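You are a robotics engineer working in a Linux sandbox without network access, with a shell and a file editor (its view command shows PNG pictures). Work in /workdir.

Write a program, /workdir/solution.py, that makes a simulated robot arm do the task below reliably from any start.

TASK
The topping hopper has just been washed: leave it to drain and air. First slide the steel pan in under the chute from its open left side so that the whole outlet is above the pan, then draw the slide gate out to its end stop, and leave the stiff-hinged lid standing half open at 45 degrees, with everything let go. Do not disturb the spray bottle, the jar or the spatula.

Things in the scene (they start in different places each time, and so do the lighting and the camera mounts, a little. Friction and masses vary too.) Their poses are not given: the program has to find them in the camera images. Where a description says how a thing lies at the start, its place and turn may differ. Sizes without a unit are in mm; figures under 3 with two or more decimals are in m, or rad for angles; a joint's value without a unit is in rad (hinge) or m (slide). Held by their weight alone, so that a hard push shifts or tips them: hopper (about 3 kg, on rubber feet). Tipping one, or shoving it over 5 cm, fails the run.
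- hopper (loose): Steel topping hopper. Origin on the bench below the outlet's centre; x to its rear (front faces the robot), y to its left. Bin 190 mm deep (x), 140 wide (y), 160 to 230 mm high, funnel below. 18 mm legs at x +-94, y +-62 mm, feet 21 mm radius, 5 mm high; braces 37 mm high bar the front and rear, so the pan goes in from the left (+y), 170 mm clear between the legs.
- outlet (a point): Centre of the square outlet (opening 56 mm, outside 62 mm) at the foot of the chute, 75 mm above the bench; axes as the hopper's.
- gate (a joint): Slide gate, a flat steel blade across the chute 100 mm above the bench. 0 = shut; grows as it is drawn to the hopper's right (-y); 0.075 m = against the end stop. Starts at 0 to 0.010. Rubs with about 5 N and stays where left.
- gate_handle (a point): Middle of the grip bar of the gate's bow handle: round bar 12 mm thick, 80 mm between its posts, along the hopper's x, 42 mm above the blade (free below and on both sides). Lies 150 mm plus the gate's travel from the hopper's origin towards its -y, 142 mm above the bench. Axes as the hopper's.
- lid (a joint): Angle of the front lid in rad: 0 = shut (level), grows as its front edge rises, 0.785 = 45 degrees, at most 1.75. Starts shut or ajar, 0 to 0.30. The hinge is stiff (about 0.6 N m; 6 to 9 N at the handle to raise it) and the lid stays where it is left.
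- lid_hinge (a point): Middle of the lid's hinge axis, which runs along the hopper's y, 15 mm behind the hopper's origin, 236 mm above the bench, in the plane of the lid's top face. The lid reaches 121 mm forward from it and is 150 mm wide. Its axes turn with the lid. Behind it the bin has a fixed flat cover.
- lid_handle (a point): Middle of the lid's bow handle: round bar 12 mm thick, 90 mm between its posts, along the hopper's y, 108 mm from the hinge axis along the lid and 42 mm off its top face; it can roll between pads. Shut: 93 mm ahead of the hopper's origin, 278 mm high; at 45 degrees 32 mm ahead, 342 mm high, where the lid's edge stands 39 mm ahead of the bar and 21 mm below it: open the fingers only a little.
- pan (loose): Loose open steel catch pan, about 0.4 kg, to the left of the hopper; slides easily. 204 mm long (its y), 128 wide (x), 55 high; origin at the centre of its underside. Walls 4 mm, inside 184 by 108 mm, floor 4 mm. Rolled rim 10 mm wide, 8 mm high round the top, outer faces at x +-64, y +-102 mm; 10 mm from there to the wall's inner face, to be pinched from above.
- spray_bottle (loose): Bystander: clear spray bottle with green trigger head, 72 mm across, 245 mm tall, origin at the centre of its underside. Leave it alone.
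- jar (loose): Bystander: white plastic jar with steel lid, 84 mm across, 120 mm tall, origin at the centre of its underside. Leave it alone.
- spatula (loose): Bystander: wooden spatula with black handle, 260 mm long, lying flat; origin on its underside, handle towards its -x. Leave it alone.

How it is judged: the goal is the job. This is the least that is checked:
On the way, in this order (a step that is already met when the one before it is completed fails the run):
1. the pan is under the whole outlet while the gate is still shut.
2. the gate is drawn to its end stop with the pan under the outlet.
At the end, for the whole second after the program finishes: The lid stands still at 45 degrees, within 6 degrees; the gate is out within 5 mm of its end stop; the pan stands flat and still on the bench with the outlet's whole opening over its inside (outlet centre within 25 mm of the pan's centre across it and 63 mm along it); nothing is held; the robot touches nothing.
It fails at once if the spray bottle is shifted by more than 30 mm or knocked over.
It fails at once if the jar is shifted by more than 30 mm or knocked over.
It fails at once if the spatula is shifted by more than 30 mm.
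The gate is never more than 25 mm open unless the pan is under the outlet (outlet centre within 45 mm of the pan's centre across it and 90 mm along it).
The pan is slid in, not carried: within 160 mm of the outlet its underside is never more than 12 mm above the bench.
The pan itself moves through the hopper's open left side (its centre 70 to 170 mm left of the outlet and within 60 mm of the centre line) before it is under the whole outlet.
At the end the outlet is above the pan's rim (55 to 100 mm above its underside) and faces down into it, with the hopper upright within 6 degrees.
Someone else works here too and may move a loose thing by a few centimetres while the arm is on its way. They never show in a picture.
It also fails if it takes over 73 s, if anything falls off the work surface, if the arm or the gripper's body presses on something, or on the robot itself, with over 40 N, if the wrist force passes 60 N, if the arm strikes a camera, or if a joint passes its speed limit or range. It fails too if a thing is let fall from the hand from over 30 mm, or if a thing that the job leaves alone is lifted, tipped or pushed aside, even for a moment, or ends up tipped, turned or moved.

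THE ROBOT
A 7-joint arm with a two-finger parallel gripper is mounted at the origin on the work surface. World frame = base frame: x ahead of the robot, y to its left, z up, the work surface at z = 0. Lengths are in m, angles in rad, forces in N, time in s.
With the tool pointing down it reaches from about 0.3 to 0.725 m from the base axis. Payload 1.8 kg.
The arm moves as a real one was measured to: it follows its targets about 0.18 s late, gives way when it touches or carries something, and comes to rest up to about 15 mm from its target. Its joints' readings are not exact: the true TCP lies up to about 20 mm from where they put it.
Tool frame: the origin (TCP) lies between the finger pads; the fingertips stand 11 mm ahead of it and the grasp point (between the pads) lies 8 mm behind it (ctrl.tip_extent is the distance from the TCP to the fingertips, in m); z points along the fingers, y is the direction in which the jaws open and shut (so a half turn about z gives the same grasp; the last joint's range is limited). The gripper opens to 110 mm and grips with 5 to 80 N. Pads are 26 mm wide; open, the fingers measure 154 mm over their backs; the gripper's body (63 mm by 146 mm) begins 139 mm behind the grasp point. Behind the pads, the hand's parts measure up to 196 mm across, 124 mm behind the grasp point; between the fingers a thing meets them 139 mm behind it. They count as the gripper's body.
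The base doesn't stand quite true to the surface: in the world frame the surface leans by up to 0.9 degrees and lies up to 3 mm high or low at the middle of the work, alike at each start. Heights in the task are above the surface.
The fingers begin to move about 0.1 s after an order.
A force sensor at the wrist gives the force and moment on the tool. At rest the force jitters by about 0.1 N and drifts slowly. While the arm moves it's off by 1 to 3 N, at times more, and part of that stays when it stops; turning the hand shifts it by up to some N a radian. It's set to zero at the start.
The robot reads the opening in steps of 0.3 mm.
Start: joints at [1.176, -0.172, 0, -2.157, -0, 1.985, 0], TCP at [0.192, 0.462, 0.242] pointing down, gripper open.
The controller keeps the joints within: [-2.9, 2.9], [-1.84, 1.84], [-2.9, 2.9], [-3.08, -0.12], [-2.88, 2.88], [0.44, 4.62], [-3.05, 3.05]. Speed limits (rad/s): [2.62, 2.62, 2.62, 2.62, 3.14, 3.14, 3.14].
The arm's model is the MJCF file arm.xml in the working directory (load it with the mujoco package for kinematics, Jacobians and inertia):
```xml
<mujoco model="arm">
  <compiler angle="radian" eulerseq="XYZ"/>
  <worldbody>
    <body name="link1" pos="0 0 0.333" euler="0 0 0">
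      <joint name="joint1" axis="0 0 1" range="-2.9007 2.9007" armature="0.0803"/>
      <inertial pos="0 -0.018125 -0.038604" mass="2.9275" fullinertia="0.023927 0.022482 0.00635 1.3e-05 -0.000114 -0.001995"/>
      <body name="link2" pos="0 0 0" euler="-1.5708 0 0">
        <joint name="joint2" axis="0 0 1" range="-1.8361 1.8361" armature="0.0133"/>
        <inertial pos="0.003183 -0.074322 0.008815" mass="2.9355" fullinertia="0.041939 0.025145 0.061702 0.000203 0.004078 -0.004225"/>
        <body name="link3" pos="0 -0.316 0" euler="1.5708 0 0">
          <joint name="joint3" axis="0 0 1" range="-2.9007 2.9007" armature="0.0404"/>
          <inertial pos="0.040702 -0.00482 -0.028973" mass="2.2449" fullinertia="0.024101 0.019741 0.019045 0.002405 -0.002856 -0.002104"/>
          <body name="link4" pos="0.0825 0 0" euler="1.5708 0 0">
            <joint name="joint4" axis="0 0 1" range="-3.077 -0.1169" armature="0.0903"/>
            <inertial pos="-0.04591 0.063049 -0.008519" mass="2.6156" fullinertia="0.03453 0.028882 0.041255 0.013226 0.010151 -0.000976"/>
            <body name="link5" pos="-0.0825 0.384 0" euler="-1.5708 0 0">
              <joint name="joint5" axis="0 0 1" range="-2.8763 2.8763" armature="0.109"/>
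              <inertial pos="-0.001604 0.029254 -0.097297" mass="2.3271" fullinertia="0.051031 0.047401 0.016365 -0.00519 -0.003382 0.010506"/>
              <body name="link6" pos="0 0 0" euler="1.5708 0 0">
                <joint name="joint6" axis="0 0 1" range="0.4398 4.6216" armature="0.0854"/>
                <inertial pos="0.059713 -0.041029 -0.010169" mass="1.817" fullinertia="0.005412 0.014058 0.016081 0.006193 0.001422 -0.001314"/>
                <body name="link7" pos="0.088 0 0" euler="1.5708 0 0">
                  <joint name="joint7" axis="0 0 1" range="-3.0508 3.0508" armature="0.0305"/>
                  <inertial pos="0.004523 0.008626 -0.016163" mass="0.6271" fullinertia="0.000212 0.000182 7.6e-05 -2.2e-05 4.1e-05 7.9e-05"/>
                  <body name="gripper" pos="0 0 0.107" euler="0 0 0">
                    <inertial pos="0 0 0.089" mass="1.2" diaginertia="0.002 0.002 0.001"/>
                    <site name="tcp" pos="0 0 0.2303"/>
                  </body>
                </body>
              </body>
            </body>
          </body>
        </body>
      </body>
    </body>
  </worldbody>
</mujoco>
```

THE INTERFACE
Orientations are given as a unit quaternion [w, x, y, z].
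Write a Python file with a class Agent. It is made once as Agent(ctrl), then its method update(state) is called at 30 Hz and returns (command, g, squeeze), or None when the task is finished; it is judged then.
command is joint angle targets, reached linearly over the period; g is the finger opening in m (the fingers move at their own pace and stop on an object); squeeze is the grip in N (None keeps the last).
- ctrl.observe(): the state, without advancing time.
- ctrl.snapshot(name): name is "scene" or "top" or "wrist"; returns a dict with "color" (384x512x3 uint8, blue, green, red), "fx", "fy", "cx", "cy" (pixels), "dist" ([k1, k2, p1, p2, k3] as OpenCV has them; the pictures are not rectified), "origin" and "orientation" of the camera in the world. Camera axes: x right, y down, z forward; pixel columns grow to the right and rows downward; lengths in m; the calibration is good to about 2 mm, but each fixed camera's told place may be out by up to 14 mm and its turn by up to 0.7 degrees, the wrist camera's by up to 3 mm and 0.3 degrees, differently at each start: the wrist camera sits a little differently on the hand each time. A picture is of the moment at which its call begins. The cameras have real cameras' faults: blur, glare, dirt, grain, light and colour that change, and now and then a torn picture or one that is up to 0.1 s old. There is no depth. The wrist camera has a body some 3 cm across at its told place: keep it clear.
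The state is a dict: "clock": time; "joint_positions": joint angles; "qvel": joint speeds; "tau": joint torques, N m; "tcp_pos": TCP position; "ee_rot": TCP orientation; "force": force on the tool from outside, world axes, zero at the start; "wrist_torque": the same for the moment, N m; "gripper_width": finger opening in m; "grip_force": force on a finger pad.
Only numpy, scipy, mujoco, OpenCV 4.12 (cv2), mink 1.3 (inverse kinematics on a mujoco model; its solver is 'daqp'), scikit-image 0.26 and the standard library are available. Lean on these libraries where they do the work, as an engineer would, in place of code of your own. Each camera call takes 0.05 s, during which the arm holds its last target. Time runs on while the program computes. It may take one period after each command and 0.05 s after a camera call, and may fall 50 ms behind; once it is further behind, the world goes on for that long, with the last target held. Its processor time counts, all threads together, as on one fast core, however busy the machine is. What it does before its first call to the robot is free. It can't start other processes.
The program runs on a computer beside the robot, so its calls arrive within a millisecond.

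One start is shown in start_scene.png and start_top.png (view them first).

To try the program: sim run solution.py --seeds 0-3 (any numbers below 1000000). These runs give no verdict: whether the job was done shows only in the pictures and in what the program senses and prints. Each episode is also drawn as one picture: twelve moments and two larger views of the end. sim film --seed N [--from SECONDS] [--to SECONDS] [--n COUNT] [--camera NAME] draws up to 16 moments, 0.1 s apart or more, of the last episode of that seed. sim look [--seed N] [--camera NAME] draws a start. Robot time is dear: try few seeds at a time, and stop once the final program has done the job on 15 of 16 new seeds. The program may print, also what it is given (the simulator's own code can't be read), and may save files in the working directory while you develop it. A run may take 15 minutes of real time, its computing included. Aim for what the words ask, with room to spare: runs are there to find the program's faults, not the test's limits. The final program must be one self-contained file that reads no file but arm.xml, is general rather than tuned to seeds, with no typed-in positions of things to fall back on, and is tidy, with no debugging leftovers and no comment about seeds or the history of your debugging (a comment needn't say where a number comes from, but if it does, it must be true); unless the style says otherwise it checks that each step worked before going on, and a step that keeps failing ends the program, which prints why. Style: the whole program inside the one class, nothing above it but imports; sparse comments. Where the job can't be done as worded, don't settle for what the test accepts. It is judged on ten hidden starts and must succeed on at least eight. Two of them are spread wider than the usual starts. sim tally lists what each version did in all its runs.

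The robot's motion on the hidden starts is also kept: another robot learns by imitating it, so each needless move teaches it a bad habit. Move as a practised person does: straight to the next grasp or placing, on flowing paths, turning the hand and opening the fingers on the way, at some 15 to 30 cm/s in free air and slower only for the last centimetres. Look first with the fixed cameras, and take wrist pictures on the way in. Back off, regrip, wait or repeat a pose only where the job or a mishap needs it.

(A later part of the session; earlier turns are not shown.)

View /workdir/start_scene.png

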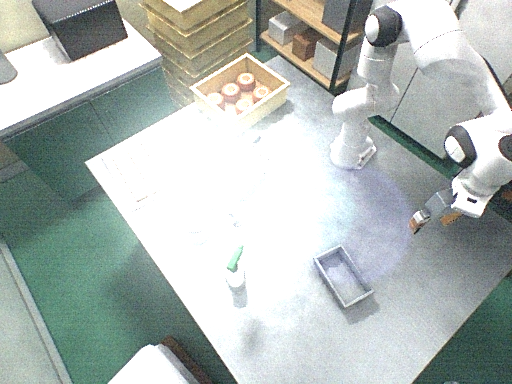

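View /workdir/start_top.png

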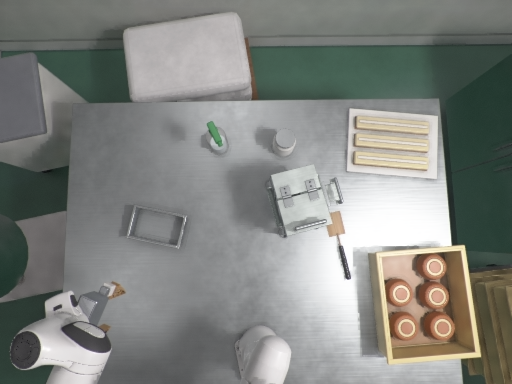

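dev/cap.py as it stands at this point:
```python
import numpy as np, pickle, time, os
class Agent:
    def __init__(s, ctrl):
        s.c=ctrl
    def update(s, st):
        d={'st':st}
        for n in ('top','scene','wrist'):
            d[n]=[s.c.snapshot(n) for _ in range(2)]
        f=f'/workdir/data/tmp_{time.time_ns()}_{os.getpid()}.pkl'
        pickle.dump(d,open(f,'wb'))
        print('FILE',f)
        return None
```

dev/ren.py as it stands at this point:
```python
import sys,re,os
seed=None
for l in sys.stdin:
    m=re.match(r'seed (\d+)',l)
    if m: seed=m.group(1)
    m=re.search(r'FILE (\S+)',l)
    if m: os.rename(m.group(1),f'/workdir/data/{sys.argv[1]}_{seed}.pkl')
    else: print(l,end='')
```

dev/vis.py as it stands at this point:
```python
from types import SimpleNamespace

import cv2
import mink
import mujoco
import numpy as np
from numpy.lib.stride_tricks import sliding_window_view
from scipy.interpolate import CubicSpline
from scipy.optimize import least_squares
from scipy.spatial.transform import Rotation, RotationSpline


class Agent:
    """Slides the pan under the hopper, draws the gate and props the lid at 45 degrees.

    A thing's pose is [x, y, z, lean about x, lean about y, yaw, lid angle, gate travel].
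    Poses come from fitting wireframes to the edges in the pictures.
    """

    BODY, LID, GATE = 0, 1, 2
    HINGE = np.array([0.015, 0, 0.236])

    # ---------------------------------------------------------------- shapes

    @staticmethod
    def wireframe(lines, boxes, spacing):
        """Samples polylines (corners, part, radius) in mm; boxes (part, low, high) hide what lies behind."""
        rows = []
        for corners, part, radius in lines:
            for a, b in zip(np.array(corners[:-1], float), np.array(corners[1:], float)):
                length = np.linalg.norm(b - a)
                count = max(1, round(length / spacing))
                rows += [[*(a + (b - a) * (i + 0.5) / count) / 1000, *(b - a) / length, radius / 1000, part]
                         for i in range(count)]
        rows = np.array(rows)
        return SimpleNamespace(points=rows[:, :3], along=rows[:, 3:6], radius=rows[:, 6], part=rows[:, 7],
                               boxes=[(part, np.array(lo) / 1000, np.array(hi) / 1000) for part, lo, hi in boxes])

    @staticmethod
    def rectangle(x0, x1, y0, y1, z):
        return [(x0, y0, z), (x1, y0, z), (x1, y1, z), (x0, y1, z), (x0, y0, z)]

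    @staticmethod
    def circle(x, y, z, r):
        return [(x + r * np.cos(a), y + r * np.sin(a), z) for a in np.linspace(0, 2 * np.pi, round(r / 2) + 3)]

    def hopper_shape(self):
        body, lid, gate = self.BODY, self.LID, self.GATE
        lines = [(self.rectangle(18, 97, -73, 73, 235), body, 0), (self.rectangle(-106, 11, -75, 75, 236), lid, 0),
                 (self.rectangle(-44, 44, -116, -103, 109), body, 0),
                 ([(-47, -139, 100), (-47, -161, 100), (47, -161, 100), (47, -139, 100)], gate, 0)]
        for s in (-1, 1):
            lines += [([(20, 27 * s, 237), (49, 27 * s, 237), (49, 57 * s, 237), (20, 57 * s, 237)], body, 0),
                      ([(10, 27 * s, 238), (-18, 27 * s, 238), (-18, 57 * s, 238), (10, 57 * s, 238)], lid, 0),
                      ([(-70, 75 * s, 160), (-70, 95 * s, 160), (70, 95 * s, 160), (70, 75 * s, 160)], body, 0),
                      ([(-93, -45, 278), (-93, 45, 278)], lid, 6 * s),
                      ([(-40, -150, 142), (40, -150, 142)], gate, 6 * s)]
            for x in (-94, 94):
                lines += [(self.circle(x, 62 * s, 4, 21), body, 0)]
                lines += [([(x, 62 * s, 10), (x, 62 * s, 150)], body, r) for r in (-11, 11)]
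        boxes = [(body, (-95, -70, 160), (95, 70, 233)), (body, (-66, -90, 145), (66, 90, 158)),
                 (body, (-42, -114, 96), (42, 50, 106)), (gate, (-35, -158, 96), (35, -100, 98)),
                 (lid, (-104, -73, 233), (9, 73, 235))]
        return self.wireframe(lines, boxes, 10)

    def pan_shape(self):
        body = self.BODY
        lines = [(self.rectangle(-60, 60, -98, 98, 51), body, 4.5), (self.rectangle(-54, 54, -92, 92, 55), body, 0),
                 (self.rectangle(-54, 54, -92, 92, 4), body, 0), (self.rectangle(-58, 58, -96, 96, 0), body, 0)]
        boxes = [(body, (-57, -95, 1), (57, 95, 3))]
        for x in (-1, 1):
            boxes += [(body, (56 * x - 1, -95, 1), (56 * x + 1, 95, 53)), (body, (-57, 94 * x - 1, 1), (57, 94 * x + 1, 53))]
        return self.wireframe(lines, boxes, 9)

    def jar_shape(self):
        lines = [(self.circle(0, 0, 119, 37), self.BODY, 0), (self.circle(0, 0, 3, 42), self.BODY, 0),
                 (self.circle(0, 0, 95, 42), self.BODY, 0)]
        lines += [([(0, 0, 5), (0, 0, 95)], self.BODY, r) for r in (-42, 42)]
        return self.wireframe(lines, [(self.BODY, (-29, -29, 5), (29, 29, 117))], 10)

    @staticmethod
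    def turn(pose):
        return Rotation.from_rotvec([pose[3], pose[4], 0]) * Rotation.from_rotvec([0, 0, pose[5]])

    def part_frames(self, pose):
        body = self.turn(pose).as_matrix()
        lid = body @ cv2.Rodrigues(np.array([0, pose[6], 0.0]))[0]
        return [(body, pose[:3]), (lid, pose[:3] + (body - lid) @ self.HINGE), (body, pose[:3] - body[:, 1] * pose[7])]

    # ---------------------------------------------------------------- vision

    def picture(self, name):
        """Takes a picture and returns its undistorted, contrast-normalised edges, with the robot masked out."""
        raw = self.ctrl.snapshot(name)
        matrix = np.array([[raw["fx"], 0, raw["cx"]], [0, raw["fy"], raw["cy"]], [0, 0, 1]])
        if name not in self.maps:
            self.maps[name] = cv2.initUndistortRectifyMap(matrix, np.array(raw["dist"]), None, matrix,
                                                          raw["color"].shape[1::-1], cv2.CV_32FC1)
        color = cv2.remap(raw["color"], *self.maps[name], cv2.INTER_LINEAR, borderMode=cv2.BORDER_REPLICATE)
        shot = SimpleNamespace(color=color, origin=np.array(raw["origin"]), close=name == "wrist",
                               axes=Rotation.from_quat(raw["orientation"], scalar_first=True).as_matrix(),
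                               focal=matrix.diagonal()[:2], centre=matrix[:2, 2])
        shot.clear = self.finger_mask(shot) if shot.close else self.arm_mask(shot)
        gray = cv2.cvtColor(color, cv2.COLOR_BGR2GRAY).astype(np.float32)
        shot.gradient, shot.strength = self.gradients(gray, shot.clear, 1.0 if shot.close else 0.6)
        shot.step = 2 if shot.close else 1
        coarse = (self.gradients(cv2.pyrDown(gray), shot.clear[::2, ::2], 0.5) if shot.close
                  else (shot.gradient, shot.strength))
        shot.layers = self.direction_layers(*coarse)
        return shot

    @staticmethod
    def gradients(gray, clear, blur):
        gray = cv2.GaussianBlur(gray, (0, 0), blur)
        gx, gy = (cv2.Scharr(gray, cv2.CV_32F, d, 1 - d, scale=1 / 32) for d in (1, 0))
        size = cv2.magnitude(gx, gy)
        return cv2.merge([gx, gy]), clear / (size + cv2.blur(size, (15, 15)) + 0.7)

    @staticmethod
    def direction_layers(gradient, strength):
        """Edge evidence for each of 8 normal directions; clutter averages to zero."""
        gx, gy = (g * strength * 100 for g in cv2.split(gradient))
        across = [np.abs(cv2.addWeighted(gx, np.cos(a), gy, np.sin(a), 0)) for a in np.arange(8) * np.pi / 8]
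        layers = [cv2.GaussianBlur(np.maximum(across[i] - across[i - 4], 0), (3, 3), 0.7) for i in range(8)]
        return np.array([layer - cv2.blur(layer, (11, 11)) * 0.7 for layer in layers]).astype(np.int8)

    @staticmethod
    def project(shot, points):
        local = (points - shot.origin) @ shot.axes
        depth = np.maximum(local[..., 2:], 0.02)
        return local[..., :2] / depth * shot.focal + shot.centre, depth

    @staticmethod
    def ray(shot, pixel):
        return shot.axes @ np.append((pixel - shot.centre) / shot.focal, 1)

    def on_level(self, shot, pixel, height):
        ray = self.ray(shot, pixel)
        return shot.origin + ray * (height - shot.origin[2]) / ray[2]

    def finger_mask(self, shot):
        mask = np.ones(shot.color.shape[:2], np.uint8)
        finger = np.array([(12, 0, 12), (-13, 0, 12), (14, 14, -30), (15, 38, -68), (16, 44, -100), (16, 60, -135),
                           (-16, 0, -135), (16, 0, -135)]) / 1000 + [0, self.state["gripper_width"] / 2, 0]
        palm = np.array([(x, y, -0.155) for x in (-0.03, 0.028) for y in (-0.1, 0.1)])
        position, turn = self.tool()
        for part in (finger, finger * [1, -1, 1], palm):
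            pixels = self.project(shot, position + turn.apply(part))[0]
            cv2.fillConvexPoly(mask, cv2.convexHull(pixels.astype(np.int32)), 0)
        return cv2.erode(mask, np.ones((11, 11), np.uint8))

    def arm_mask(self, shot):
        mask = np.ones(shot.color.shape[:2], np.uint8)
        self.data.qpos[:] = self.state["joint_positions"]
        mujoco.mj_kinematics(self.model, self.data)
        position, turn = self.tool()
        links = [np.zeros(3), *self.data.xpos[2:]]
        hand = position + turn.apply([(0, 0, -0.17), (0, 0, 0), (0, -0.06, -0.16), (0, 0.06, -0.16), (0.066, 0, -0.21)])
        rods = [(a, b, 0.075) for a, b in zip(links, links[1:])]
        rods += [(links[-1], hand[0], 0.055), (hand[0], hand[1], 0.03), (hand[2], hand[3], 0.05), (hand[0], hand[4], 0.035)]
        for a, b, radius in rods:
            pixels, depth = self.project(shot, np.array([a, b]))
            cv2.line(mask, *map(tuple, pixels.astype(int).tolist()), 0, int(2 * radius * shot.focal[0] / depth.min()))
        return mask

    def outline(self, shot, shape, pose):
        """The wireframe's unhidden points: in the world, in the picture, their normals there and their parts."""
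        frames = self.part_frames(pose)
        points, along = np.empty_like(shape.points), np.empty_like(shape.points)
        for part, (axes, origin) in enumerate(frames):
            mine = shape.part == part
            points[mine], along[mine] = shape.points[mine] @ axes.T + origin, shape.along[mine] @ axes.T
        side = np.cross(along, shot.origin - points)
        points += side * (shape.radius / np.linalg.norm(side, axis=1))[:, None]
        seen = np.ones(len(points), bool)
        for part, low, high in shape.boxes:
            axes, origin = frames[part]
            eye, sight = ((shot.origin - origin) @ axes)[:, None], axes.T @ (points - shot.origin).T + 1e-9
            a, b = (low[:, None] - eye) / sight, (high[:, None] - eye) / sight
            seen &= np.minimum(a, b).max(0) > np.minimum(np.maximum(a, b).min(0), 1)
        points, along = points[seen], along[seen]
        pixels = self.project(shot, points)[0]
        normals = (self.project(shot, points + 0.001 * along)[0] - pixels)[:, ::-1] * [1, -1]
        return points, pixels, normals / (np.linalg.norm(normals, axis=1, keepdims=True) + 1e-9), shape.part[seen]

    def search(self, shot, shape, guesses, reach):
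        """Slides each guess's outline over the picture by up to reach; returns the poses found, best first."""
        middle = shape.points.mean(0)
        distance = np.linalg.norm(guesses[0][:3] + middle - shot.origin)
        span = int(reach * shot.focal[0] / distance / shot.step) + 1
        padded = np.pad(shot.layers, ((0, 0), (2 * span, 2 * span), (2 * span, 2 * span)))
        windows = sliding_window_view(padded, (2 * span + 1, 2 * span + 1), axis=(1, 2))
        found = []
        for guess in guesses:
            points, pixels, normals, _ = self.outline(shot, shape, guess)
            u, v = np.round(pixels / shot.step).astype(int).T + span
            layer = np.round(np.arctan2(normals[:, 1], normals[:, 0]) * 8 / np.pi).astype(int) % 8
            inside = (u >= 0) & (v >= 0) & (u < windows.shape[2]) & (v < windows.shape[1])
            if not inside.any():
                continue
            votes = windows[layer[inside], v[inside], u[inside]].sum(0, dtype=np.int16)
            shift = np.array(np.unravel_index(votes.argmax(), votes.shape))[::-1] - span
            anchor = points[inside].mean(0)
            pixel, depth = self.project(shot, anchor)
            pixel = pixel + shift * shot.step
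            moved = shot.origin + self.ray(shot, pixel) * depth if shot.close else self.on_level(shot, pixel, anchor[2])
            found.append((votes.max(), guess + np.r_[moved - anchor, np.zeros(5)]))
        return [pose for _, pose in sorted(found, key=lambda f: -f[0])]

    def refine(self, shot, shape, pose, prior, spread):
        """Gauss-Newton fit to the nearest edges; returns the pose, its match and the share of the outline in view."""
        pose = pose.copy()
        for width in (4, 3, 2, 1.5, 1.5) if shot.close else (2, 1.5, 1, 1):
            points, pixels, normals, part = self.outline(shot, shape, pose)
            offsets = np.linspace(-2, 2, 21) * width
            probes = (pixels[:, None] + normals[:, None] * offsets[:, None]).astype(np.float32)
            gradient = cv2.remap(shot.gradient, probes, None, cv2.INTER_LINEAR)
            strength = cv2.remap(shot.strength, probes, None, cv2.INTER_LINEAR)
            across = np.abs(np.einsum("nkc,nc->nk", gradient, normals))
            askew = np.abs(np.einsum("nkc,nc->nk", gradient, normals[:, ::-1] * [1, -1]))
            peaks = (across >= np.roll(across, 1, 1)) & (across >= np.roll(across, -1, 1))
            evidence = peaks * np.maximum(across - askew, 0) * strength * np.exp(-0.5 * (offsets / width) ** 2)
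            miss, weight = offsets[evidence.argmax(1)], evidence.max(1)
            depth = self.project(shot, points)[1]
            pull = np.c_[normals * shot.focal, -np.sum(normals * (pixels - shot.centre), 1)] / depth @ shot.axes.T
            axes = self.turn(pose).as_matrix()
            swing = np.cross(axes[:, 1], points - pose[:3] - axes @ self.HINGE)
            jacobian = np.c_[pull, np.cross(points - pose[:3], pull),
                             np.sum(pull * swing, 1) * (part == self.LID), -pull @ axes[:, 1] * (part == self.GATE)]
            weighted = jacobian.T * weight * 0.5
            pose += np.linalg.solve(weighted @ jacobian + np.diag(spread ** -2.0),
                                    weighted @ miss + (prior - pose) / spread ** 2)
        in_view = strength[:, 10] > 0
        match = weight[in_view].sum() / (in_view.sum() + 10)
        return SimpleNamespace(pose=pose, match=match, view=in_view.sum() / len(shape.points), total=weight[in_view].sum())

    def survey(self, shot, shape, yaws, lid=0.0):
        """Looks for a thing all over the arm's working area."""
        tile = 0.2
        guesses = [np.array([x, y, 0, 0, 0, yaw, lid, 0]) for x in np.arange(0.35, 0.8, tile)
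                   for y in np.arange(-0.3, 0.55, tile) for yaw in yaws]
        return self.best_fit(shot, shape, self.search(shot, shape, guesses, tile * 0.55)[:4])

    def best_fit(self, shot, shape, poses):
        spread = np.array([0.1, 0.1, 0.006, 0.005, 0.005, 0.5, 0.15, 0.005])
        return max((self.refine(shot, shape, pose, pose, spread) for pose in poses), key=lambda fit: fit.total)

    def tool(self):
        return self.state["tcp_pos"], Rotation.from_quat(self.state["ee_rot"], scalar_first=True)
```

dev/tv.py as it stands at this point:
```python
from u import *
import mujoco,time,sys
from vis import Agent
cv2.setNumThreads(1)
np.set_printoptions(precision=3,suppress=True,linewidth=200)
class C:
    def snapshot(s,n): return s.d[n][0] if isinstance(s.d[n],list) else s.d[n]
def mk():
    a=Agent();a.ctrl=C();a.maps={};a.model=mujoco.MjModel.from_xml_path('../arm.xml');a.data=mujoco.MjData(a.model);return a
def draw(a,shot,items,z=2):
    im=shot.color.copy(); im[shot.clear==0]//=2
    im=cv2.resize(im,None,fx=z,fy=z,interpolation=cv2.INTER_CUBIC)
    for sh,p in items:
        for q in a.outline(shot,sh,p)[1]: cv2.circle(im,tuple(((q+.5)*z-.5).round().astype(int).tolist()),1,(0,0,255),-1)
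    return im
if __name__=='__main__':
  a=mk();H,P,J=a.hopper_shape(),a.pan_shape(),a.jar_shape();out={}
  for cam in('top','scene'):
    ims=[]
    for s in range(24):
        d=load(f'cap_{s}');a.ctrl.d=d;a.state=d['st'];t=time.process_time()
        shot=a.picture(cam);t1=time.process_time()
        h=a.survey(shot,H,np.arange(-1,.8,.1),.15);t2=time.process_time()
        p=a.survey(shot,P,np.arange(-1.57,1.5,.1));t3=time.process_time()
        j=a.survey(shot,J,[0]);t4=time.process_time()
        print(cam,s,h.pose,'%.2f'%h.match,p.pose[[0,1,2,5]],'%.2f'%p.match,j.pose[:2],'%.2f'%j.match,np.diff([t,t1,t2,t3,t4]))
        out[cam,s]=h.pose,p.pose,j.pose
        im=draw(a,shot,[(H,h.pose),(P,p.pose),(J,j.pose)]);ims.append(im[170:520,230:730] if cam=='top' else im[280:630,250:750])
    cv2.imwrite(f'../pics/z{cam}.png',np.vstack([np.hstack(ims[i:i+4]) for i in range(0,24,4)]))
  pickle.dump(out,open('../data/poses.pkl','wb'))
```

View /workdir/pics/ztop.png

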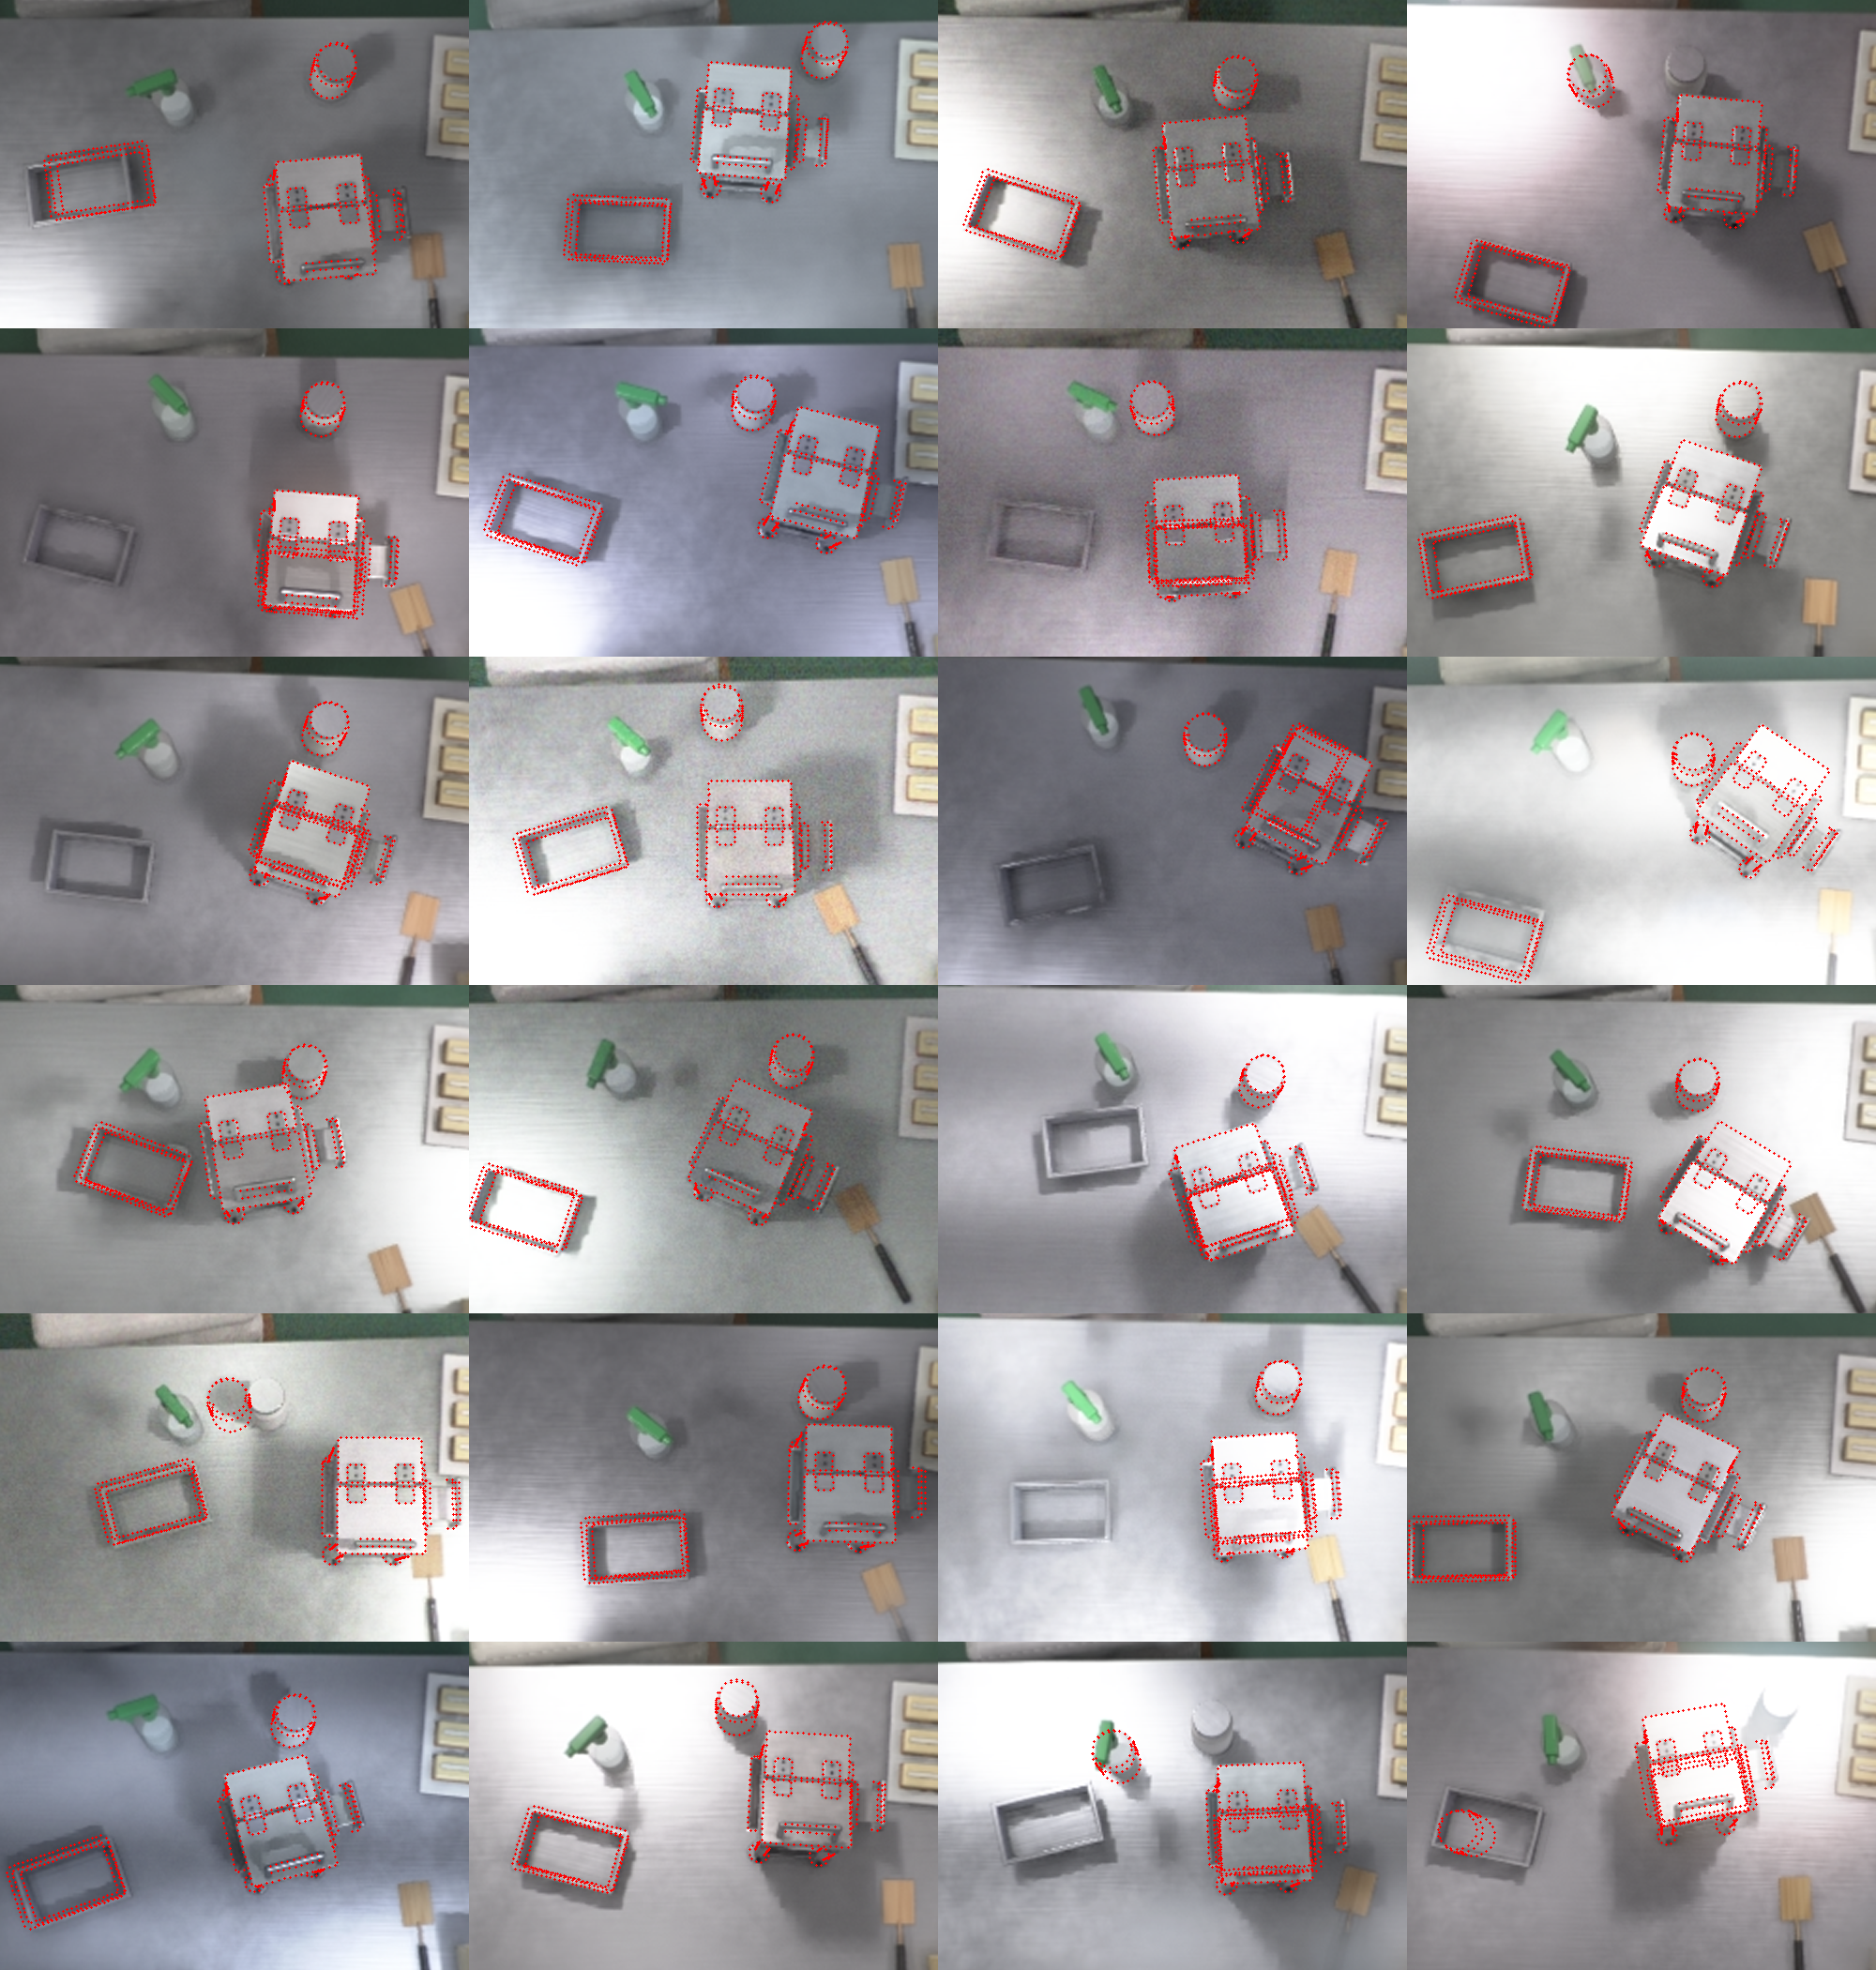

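```bash
cd /workdir; sim run dev/cap.py --seeds 24-59 | python dev/ren.py cap >/dev/null; cd dev; python - <<'E'
s=open('vis.py').read()
i=s.index('    def survey(');j=s.index('    def tool(')
s=s[:i]+'''    @staticmethod
    def varied(pose, **steps):
        """Copies of a pose, with every combination of the given changes."""
        columns = [("x", "y", "z", "", "", "yaw", "lid").index(name) for name in steps]
        changes = np.stack(np.meshgrid(*steps.values()), -1).reshape(-1, len(steps))
        poses = np.tile(pose, (len(changes), 1))
        poses[:, columns] += changes
        return poses

    def settle(self, shot, shape, pose, reach):
        """The best fit in a fixed camera's picture within reach of a pose."""
        near = self.varied(pose, yaw=(0, -0.05, 0.05), lid=(0, -0.1, 0.1) if self.LID in shape.part else (0,))
        pose = (self.search(shot, shape, near, reach) or [pose])[0]
        return self.refine(shot, shape, pose, pose * [1, 1, 0, 0, 0, 1, 1, 1], self.FIXED_SPREAD)

    def locate(self, shots, shape, guesses, reach, slack):
        """Finds the place that both fixed cameras support best; returns one fit for each."""
        candidates = []
        for shot in shots:
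            limit = len(candidates) + 4
            for pose in self.search(shot, shape, guesses, reach):
                if len(candidates) < limit and all(np.linalg.norm((pose - c)[[0, 1, 5]] * [1, 1, 0.1]) > 0.012 for c in candidates):
                    candidates.append(pose)
        fits = [[self.settle(shot, shape, pose, slack) for shot in shots] for pose in candidates]
        return max(fits, key=lambda pair: sum(max(fit.match - 0.12, 0) for fit in pair))

    def hide(self, shot, shape, pose):
        mask = np.ones_like(shot.clear)
        cv2.fillConvexPoly(mask, cv2.convexHull(self.outline(shot, shape, pose)[1].astype(np.int32)), 0)
        mask = cv2.erode(mask, np.ones((3, 3), np.uint8))
        shot.layers *= mask.astype(np.int8)
        shot.strength *= mask

    def find_bottle(self, shot):
        """The two ends of the spray bottle's green head, or None."""
        blue, green, red = cv2.split(cv2.blur(shot.color, (3, 3)).astype(np.float32))
        lead = green - np.maximum(red, blue)
        count, labels, stats, centres = cv2.connectedComponentsWithStats(((lead > 12 + 0.04 * green)).astype(np.uint8))
        best, most = None, 0
        for i in np.flatnonzero((stats[:, 4] > 60) & (stats[:, 4] < 900)):
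            place = self.on_level(shot, centres[i], 0.23)
            if 0.3 < place[0] < 0.9 and abs(place[1]) < 0.55 and lead[labels == i].sum() > most:
                best, most = i, lead[labels == i].sum()
        if best is None:
            return None
        blob = (labels == best) & (lead > 0.5 * np.percentile(lead[labels == best], 80))
        return np.array([self.on_level(shot, pixel, 0.23)[:2] for pixel in np.argwhere(blob)[:, ::-1]])

'''+s[j:]
s=s.replace("    HINGE = np.array([0.015, 0, 0.236])\n","    HINGE = np.array([0.015, 0, 0.236])\n    FIXED_SPREAD = np.array([0.1, 0.1, 0.004, 0.004, 0.004, 0.5, 0.15, 0.005])\n")
s=s.replace("(12, 0, 12), (-13, 0, 12), (14, 14, -30), (15, 38, -68), (16, 44, -100), (16, 60, -135),","(13, 0, 11), (-13, 0, 11), (15, 23, -41), (15, 37, -80), (11, 43, -106), (11, 46, -135),").replace("(-16, 0, -135), (16, 0, -135)","(-13, 0, -135), (11, 0, -135)")
open('vis.py','w').write(s)
s=open('tv.py').read()
s=s[:s.index("if __name__")]+'''if __name__=='__main__':
  a=mk();H,P,J=a.hopper_shape(),a.pan_shape(),a.jar_shape();out={};ims=[]
  for s in range(60):
    d=load(f'cap_{s}');a.ctrl.d=d;a.state=d['st'];t=time.process_time()
    shots=[a.picture(c) for c in('top','scene')];Z=np.zeros(8)
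    h=a.locate(shots,H,a.varied(Z,x=(.47,.69),y=(-.25,-.03,.19),yaw=np.arange(-1,.8,.1),lid=(.15,)),.12,.045)
    for sh,f in zip(shots,h):
        if f.match>.25:
            a.hide(sh,H,f.pose)
            sh.origin[:2]+=(h[0].pose-f.pose)[:2]
    p=a.locate(shots,P,a.varied(Z,x=(.3,.5,.7),y=(.15,.35,.55),yaw=np.arange(-1.57,1.5,.1)),.11,.01)
    for sh in shots:a.hide(sh,P,p[0].pose)
    j=a.locate(shots,J,a.varied(Z,x=np.arange(.4,.91,.1),y=np.arange(-.3,.51,.1)),.055,.008)
    b=[a.find_bottle(sh) for sh in shots]
    f=lambda p:np.r_[R.from_euler('z',-h[0].pose[5]).apply(np.r_[p[:2]-h[0].pose[:2],0])[:2]*1000].round()
    print(s,'H %.2f %.2f'%(h[0].match,h[1].match),((h[0].pose-h[1].pose)[[0,1,5,6]]*1000).round(),'P %.2f %.2f'%(p[0].match,p[1].match),f(p[0].pose),((p[0].pose-p[1].pose)[[0,1,5]]*1000).round(),'J %.2f %.2f'%(j[0].match,j[1].match),f(j[0].pose),'B',[None if x is None else f(x.mean(0)).tolist() for x in b],'%.2f'%(time.process_time()-t))
    out[s]=h[0].pose,p[0].pose,j[0].pose,b[0]
    im=draw(a,shots[0],[(H,h[0].pose),(P,p[0].pose),(J,j[0].pose)]);ims.append(im[170:520,230:730])
  cv2.imwrite(f'../pics/ztop.png',np.vstack([np.hstack(ims[i:i+4]) for i in range(24,48,4)]))
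  pickle.dump(out,open('../data/poses.pkl','wb'))
'''
open('tv.py','w').write(s)
E
OMP_NUM_THREADS=1 python tv.py
```

```text
0 H 0.37 0.35 [ 23.   5. -32.  48.] P 0.42 0.40 [115. 462.] [ 14.  -2. -16.] J 0.35 0.32 [302. -64.] B [[251.0, 272.0], [248.0, 274.0]] 0.67
1 H 0.36 0.40 [-18.  11.   3.  40.] P 0.39 0.30 [-198.  238.] [ 2.  5. -5.] J 0.35 0.30 [ 201. -147.] B [[34.0, 190.0], [31.0, 186.0]] 0.66
2 H 0.36 0.38 [ 16. -14.   6.  86.] P 0.40 0.38 [-19. 375.] [ -9.   9. -12.] J 0.37 0.39 [211. -81.] B [[173.0, 165.0], [169.0, 163.0]] 0.67
3 H 0.34 0.38 [ -3. -10.  21.  19.] P 0.38 0.43 [-269.  371.] [ -5.   5. -16.] J 0.27 0.40 [194.  66.] B [[137.0, 247.0], [129.0, 245.0]] 0.72
4 H 0.43 0.37 [  0.   8.  -2. -33.] P 0.34 0.35 [-11. 465.] [ 8. -1. -9.] J 0.39 0.34 [302. -11.] B [[254.0, 272.0], [254.0, 280.0]] 0.71
5 H 0.33 0.37 [ -6.  10.   8. -28.] P 0.40 0.42 [-189.  502.] [ 13.   6. -25.] J 0.37 0.33 [139. 153.] B [[52.0, 346.0], [47.0, 350.0]] 0.72
6 H 0.42 0.37 [-16.  -5.  -4. -16.] P 0.36 0.32 [ 34. 319.] [5. 1. 1.] J 0.41 0.32 [275.  78.] B [[249.0, 175.0], [246.0, 173.0]] 0.71
7 H 0.39 0.42 [ 13. -11.  16. -29.] P 0.41 0.49 [-216.  396.] [-2. -1. 15.] J 0.31 0.36 [239.   1.] B [[60.0, 245.0], [65.0, 242.0]] 0.69
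8 H 0.39 0.33 [-12.   2.   8. -25.] P 0.43 0.36 [-177.  368.] [  2.   2. -10.] J 0.32 0.29 [228.  26.] B [[54.0, 333.0], [50.0, 334.0]] 0.66
9 H 0.35 0.37 [ 19.  -4. -14.  32.] P 0.39 0.37 [  3. 357.] [  2.  -2. -18.] J 0.31 0.32 [288.  51.] B [[182.0, 215.0], [177.0, 214.0]] 0.70
10 H 0.34 0.40 [ -4. -12.   7.   3.] P 0.34 0.33 [-366.  366.] [  2.   3. -27.] J 0.37 0.35 [ 40. 225.] B [[-41.0, 407.0], [-42.0, 403.0]] 0.70
11 H 0.32 0.31 [-8. 10.  5. -3.] P 0.32 0.34 [-501.  298.] [7. 1. 4.] J 0.27 0.28 [ 15. 160.] B [[-128.0, 371.0], [-128.0, 373.0]] 0.70
12 H 0.35 0.33 [ -5.  13. -12.  31.] P 0.36 0.43 [ 28. 239.] [  1.  -0. -14.] J 0.33 0.30 [ 160. -126.] B [[164.0, 173.0], [162.0, 178.0]] 0.71
13 H 0.33 0.41 [19.  8. 10.  7.] P 0.39 0.37 [-277.  376.] [-5. 13. 38.] J 0.36 0.36 [213.   5.] B [[27.0, 307.0], [25.0, 303.0]] 0.72
14 H 0.41 0.32 [ -4.  -4. -14.  32.] P 0.42 0.42 [185. 218.] [0. 3. 4.] J 0.36 0.27 [ 198. -137.] B [[287.0, 127.0], [282.0, 122.0]] 0.72
15 H 0.36 0.37 [  8.  -3.  10. 106.] P 0.41 0.46 [-123.  259.] [-4.  5. 17.] J 0.29 0.35 [176. 156.] B [[40.0, 345.0], [43.0, 340.0]] 0.73
16 H 0.38 0.36 [-14. -29.  -3.  10.] P 0.42 0.32 [  6. 433.] [ 10.  15. -11.] J 0.27 0.30 [209. 201.] B [[154.0, 362.0], [151.0, 357.0]] 0.72
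17 H 0.36 0.37 [-28.  14. -25. 126.] P 0.42 0.35 [-119.  385.] [ 2. -4.  3.] J 0.40 0.42 [201.  25.] B [[87.0, 344.0], [83.0, 349.0]] 0.72
18 H 0.41 0.35 [ 0. -6.  5. 31.] P 0.33 0.30 [  8. 374.] [ -3.  -9. -10.] J 0.36 0.32 [226. -69.] B [[177.0, 296.0], [178.0, 292.0]] 0.74
19 H 0.42 0.29 [19.  8.  7.  9.] P 0.37 0.38 [-286.  336.] [-8. -3. -2.] J 0.33 0.32 [205.  41.] B [[0.0, 264.0], [0.0, 264.0]] 0.76
20 H 0.36 0.37 [ -1.  -1.   1. -39.] P 0.38 0.37 [ -1. 425.] [-2. 13.  9.] J 0.32 0.31 [205. -94.] B [[249.0, 196.0], [249.0, 192.0]] 0.76
21 H 0.35 0.36 [ 13.  12.  15. -17.] P 0.36 0.42 [-123.  441.] [-6.  2.  1.] J 0.32 0.37 [195. 126.] B [[69.0, 387.0], [68.0, 381.0]] 0.73
22 H 0.36 0.37 [ 12. -16.   2. -48.] P 0.37 0.44 [ 43. 415.] [ 4.  6. -5.] J 0.33 0.38 [220.  79.] B [[146.0, 269.0], [147.0, 266.0]] 0.75
23 H 0.34 0.37 [  7. -18.  -6. -20.] P 0.41 0.42 [-17. 415.] [  4.   1. -12.] J 0.28 0.30 [ 121. -204.] B [[89.0, 239.0], [84.0, 235.0]] 0.72
24 H 0.33 0.35 [-12.  13.  18.  67.] P 0.36 0.42 [-154.  323.] [-15.   3. -41.] J 0.40 0.39 [118. 154.] B [[23.0, 316.0], [21.0, 316.0]] 0.72
25 H 0.37 0.31 [  2.  -0.  25. -77.] P 0.39 0.44 [-27. 374.] [-7.  5. 15.] J 0.32 0.28 [213. 105.] B [[230.0, 460.0], [238.0, 456.0]] 0.71
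26 H 0.39 0.40 [-20. -14.  -4.  64.] P 0.41 0.36 [ -9. 293.] [  5.   6. -23.] J 0.45 0.31 [ 175. -172.] B [[194.0, 189.0], [190.0, 188.0]] 0.72
27 H 0.35 0.30 [ -1. -18.  27.  44.] P 0.34 0.42 [ 42. 486.] [-6.  5. 14.] J 0.35 0.23 [193.  89.] B [[235.0, 354.0], [233.0, 350.0]] 0.74
28 H 0.38 0.39 [  1.  -3.   8. 127.] P 0.39 0.41 [-338.  218.] [-5. -1.  7.] J 0.37 0.29 [ 161. -173.] B [[38.0, 193.0], [37.0, 190.0]] 0.72
29 H 0.34 0.38 [-12.   9.  25.  28.] P 0.33 0.39 [-186.  443.] [-11.  12.  19.] J 0.38 0.31 [273.  16.] B [[28.0, 433.0], [33.0, 435.0]] 0.73
30 H 0.35 0.37 [-11.  -6.  21.  53.] P 0.47 0.44 [-114.  350.] [-3. -3. 21.] J 0.34 0.33 [242. 105.] B [[101.0, 346.0], [104.0, 348.0]] 0.73
31 H 0.32 0.38 [ 18.  10. -35.  57.] P 0.35 0.39 [ -0. 227.] [ 7.  3. -8.] J 0.29 0.33 [ 155. -184.] B [[181.0, 225.0], [177.0, 226.0]] 0.73
32 H 0.37 0.34 [ 14.  30.   1. -55.] P 0.38 0.40 [-61. 467.] [3. 3. 8.] J 0.33 0.40 [225.  57.] B [[257.0, 334.0], [256.0, 333.0]] 0.73
33 H 0.36 0.39 [ 10.   1.  25. -22.] P 0.43 0.33 [-203.  190.] [-13.   2.   6.] J 0.30 0.33 [186.  -1.] B [[90.0, 155.0], [89.0, 148.0]] 0.74
34 H 0.36 0.37 [ -9.  -5.  -1. -86.] P 0.42 0.35 [ 67. 379.] [  3. -12.  39.] J 0.29 0.34 [214.  -1.] B [[236.0, 231.0], [233.0, 232.0]] 0.74
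35 H 0.35 0.37 [ 4. 16.  4.  1.] P 0.41 0.37 [-116.  482.] [-4.  4.  9.] J 0.32 0.35 [180.  -6.] B [[76.0, 346.0], [77.0, 342.0]] 0.74
36 H 0.37 0.34 [  5. -18.  -0. -20.] P 0.42 0.42 [ 26. 290.] [-5.  1.  5.] J 0.32 0.35 [ 110. -191.] B [[200.0, 124.0], [193.0, 117.0]] 0.72
37 H 0.37 0.39 [ 5. -3. 21. 46.] P 0.39 0.42 [-199.  300.] [-5. -1. 12.] J 0.38 0.36 [325.  42.] B [[124.0, 361.0], [125.0, 360.0]] 0.71
38 H 0.37 0.34 [ 22.  30. -16. 116.] P 0.43 0.42 [-112.  455.] [-1. -5. -3.] J 0.29 0.24 [242. 183.] B [[92.0, 417.0], [88.0, 417.0]] 0.70
39 H 0.33 0.37 [  -8.   -8.   32. -217.] P 0.39 0.42 [  7. 358.] [10. -0. 16.] J 0.28 0.35 [237.  26.] B [[150.0, 326.0], [149.0, 322.0]] 0.73
40 H 0.37 0.40 [-23. -23.  14.  52.] P 0.41 0.34 [-191.  348.] [-1.  5. 26.] J 0.38 0.38 [182.   8.] B [[78.0, 256.0], [76.0, 257.0]] 0.75
41 H 0.37 0.40 [ -6.   8.  12. -36.] P 0.38 0.40 [ 49. 315.] [ 0. -1. 18.] J 0.29 0.32 [214. 142.] B [[167.0, 380.0], [164.0, 376.0]] 0.72
42 H 0.39 0.37 [ -0.   1.   1. -32.] P 0.41 0.41 [ 19. 266.] [ 4. -1.  4.] J 0.34 0.30 [ 125. -178.] B [[205.0, 55.0], [198.0, 56.0]] 0.72
43 H 0.42 0.38 [-3. -4. -5. -3.] P 0.42 0.31 [ 41. 384.] [-1. -1.  5.] J 0.40 0.37 [189. -99.] B [[253.0, 123.0], [251.0, 119.0]] 0.69
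44 H 0.33 0.29 [-7.  2. 12. 72.] P 0.40 0.39 [-72. 405.] [-4.  1.  9.] J 0.31 0.38 [203.  -2.] B [[108.0, 351.0], [105.0, 349.0]] 0.72
45 H 0.37 0.35 [ 18. -11. -19.  32.] P 0.36 0.29 [-62. 265.] [ 8. -4. -7.] J 0.32 0.25 [ 147. -141.] B [[139.0, 170.0], [137.0, 170.0]] 0.71
46 H 0.35 0.36 [  4.  -8.   4. -19.] P 0.35 0.35 [-19. 357.] [ 1.  1. 28.] J 0.42 0.36 [204. 202.] B [[192.0, 347.0], [193.0, 347.0]] 0.72
47 H 0.34 0.39 [ 5. 18. -3. 27.] P 0.39 0.44 [-102.  426.] [ 4.  2. -9.] J 0.23 0.38 [198.  60.] B [[83.0, 399.0], [77.0, 394.0]] 0.70
48 H 0.36 0.32 [  5.   2. -15.  24.] P 0.41 0.34 [172. 315.] [-1.  1. 13.] J 0.36 0.34 [222. -10.] B [[300.0, 255.0], [297.0, 258.0]] 0.64
49 H 0.41 0.33 [ -3.  -8. -21.  22.] P 0.35 0.46 [ 69. 487.] [ 10.  -1. -12.] J 0.30 0.39 [306. 114.] B [[251.0, 402.0], [245.0, 407.0]] 0.65
50 H 0.38 0.35 [ -7. -14.  -3.  49.] P 0.41 0.31 [-213.  338.] [  3.  -3. -38.] J 0.32 0.31 [174.  -2.] B [[127.0, 257.0], [127.0, 258.0]] 0.68
51 H 0.33 0.34 [ 11.  19. -17.  12.] P 0.37 0.33 [-182.  385.] [  9.   3. -14.] J 0.39 0.32 [165. 174.] B [[126.0, 369.0], [122.0, 369.0]] 0.71
52 H 0.39 0.33 [  7. -19.  23. 124.] P 0.43 0.43 [-42. 331.] [  0.  -2. -15.] J 0.33 0.29 [255. -30.] B [[135.0, 355.0], [136.0, 356.0]] 0.73
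53 H 0.36 0.37 [ -11.  -29.   14. -140.] P 0.43 0.40 [-114.  404.] [ 2. -1.  7.] J 0.33 0.33 [201.  57.] B [[23.0, 161.0], [20.0, 157.0]] 0.74
54 H 0.35 0.36 [ 23.  -1.  19. -13.] P 0.35 0.35 [-122.  422.] [-1. 10. 11.] J 0.41 0.39 [191. 200.] B [[41.0, 483.0], [49.0, 480.0]] 0.73
55 H 0.38 0.38 [-24.   6. -21.  57.] P 0.36 0.35 [-181.  266.] [ 10.   3. -45.] J 0.36 0.35 [232.  69.] B [[144.0, 301.0], [139.0, 300.0]] 0.72
56 H 0.34 0.35 [ -2. -15. -26.  51.] P 0.39 0.30 [-58. 379.] [ 2. -2.  9.] J 0.29 0.31 [175.  -6.] B [[180.0, 246.0], [178.0, 246.0]] 0.72
57 H 0.36 0.43 [ 18.   9.  25. -21.] P 0.35 0.34 [-355.  363.] [ 3. -1. -5.] J 0.37 0.32 [172. 118.] B [[-20.0, 285.0], [-20.0, 284.0]] 0.72
58 H 0.38 0.37 [ 16.   5.  21. -13.] P 0.40 0.42 [-118.  252.] [-1. -3.  8.] J 0.39 0.39 [171. 141.] B [[157.0, 361.0], [162.0, 362.0]] 0.70
59 H 0.38 0.41 [ 17.  -5.   1. -16.] P 0.42 0.49 [-180.  267.] [  5.   4. -10.] J 0.29 0.37 [ 184. -153.] B [[64.0, 182.0], [66.0, 182.0]] 0.74
```

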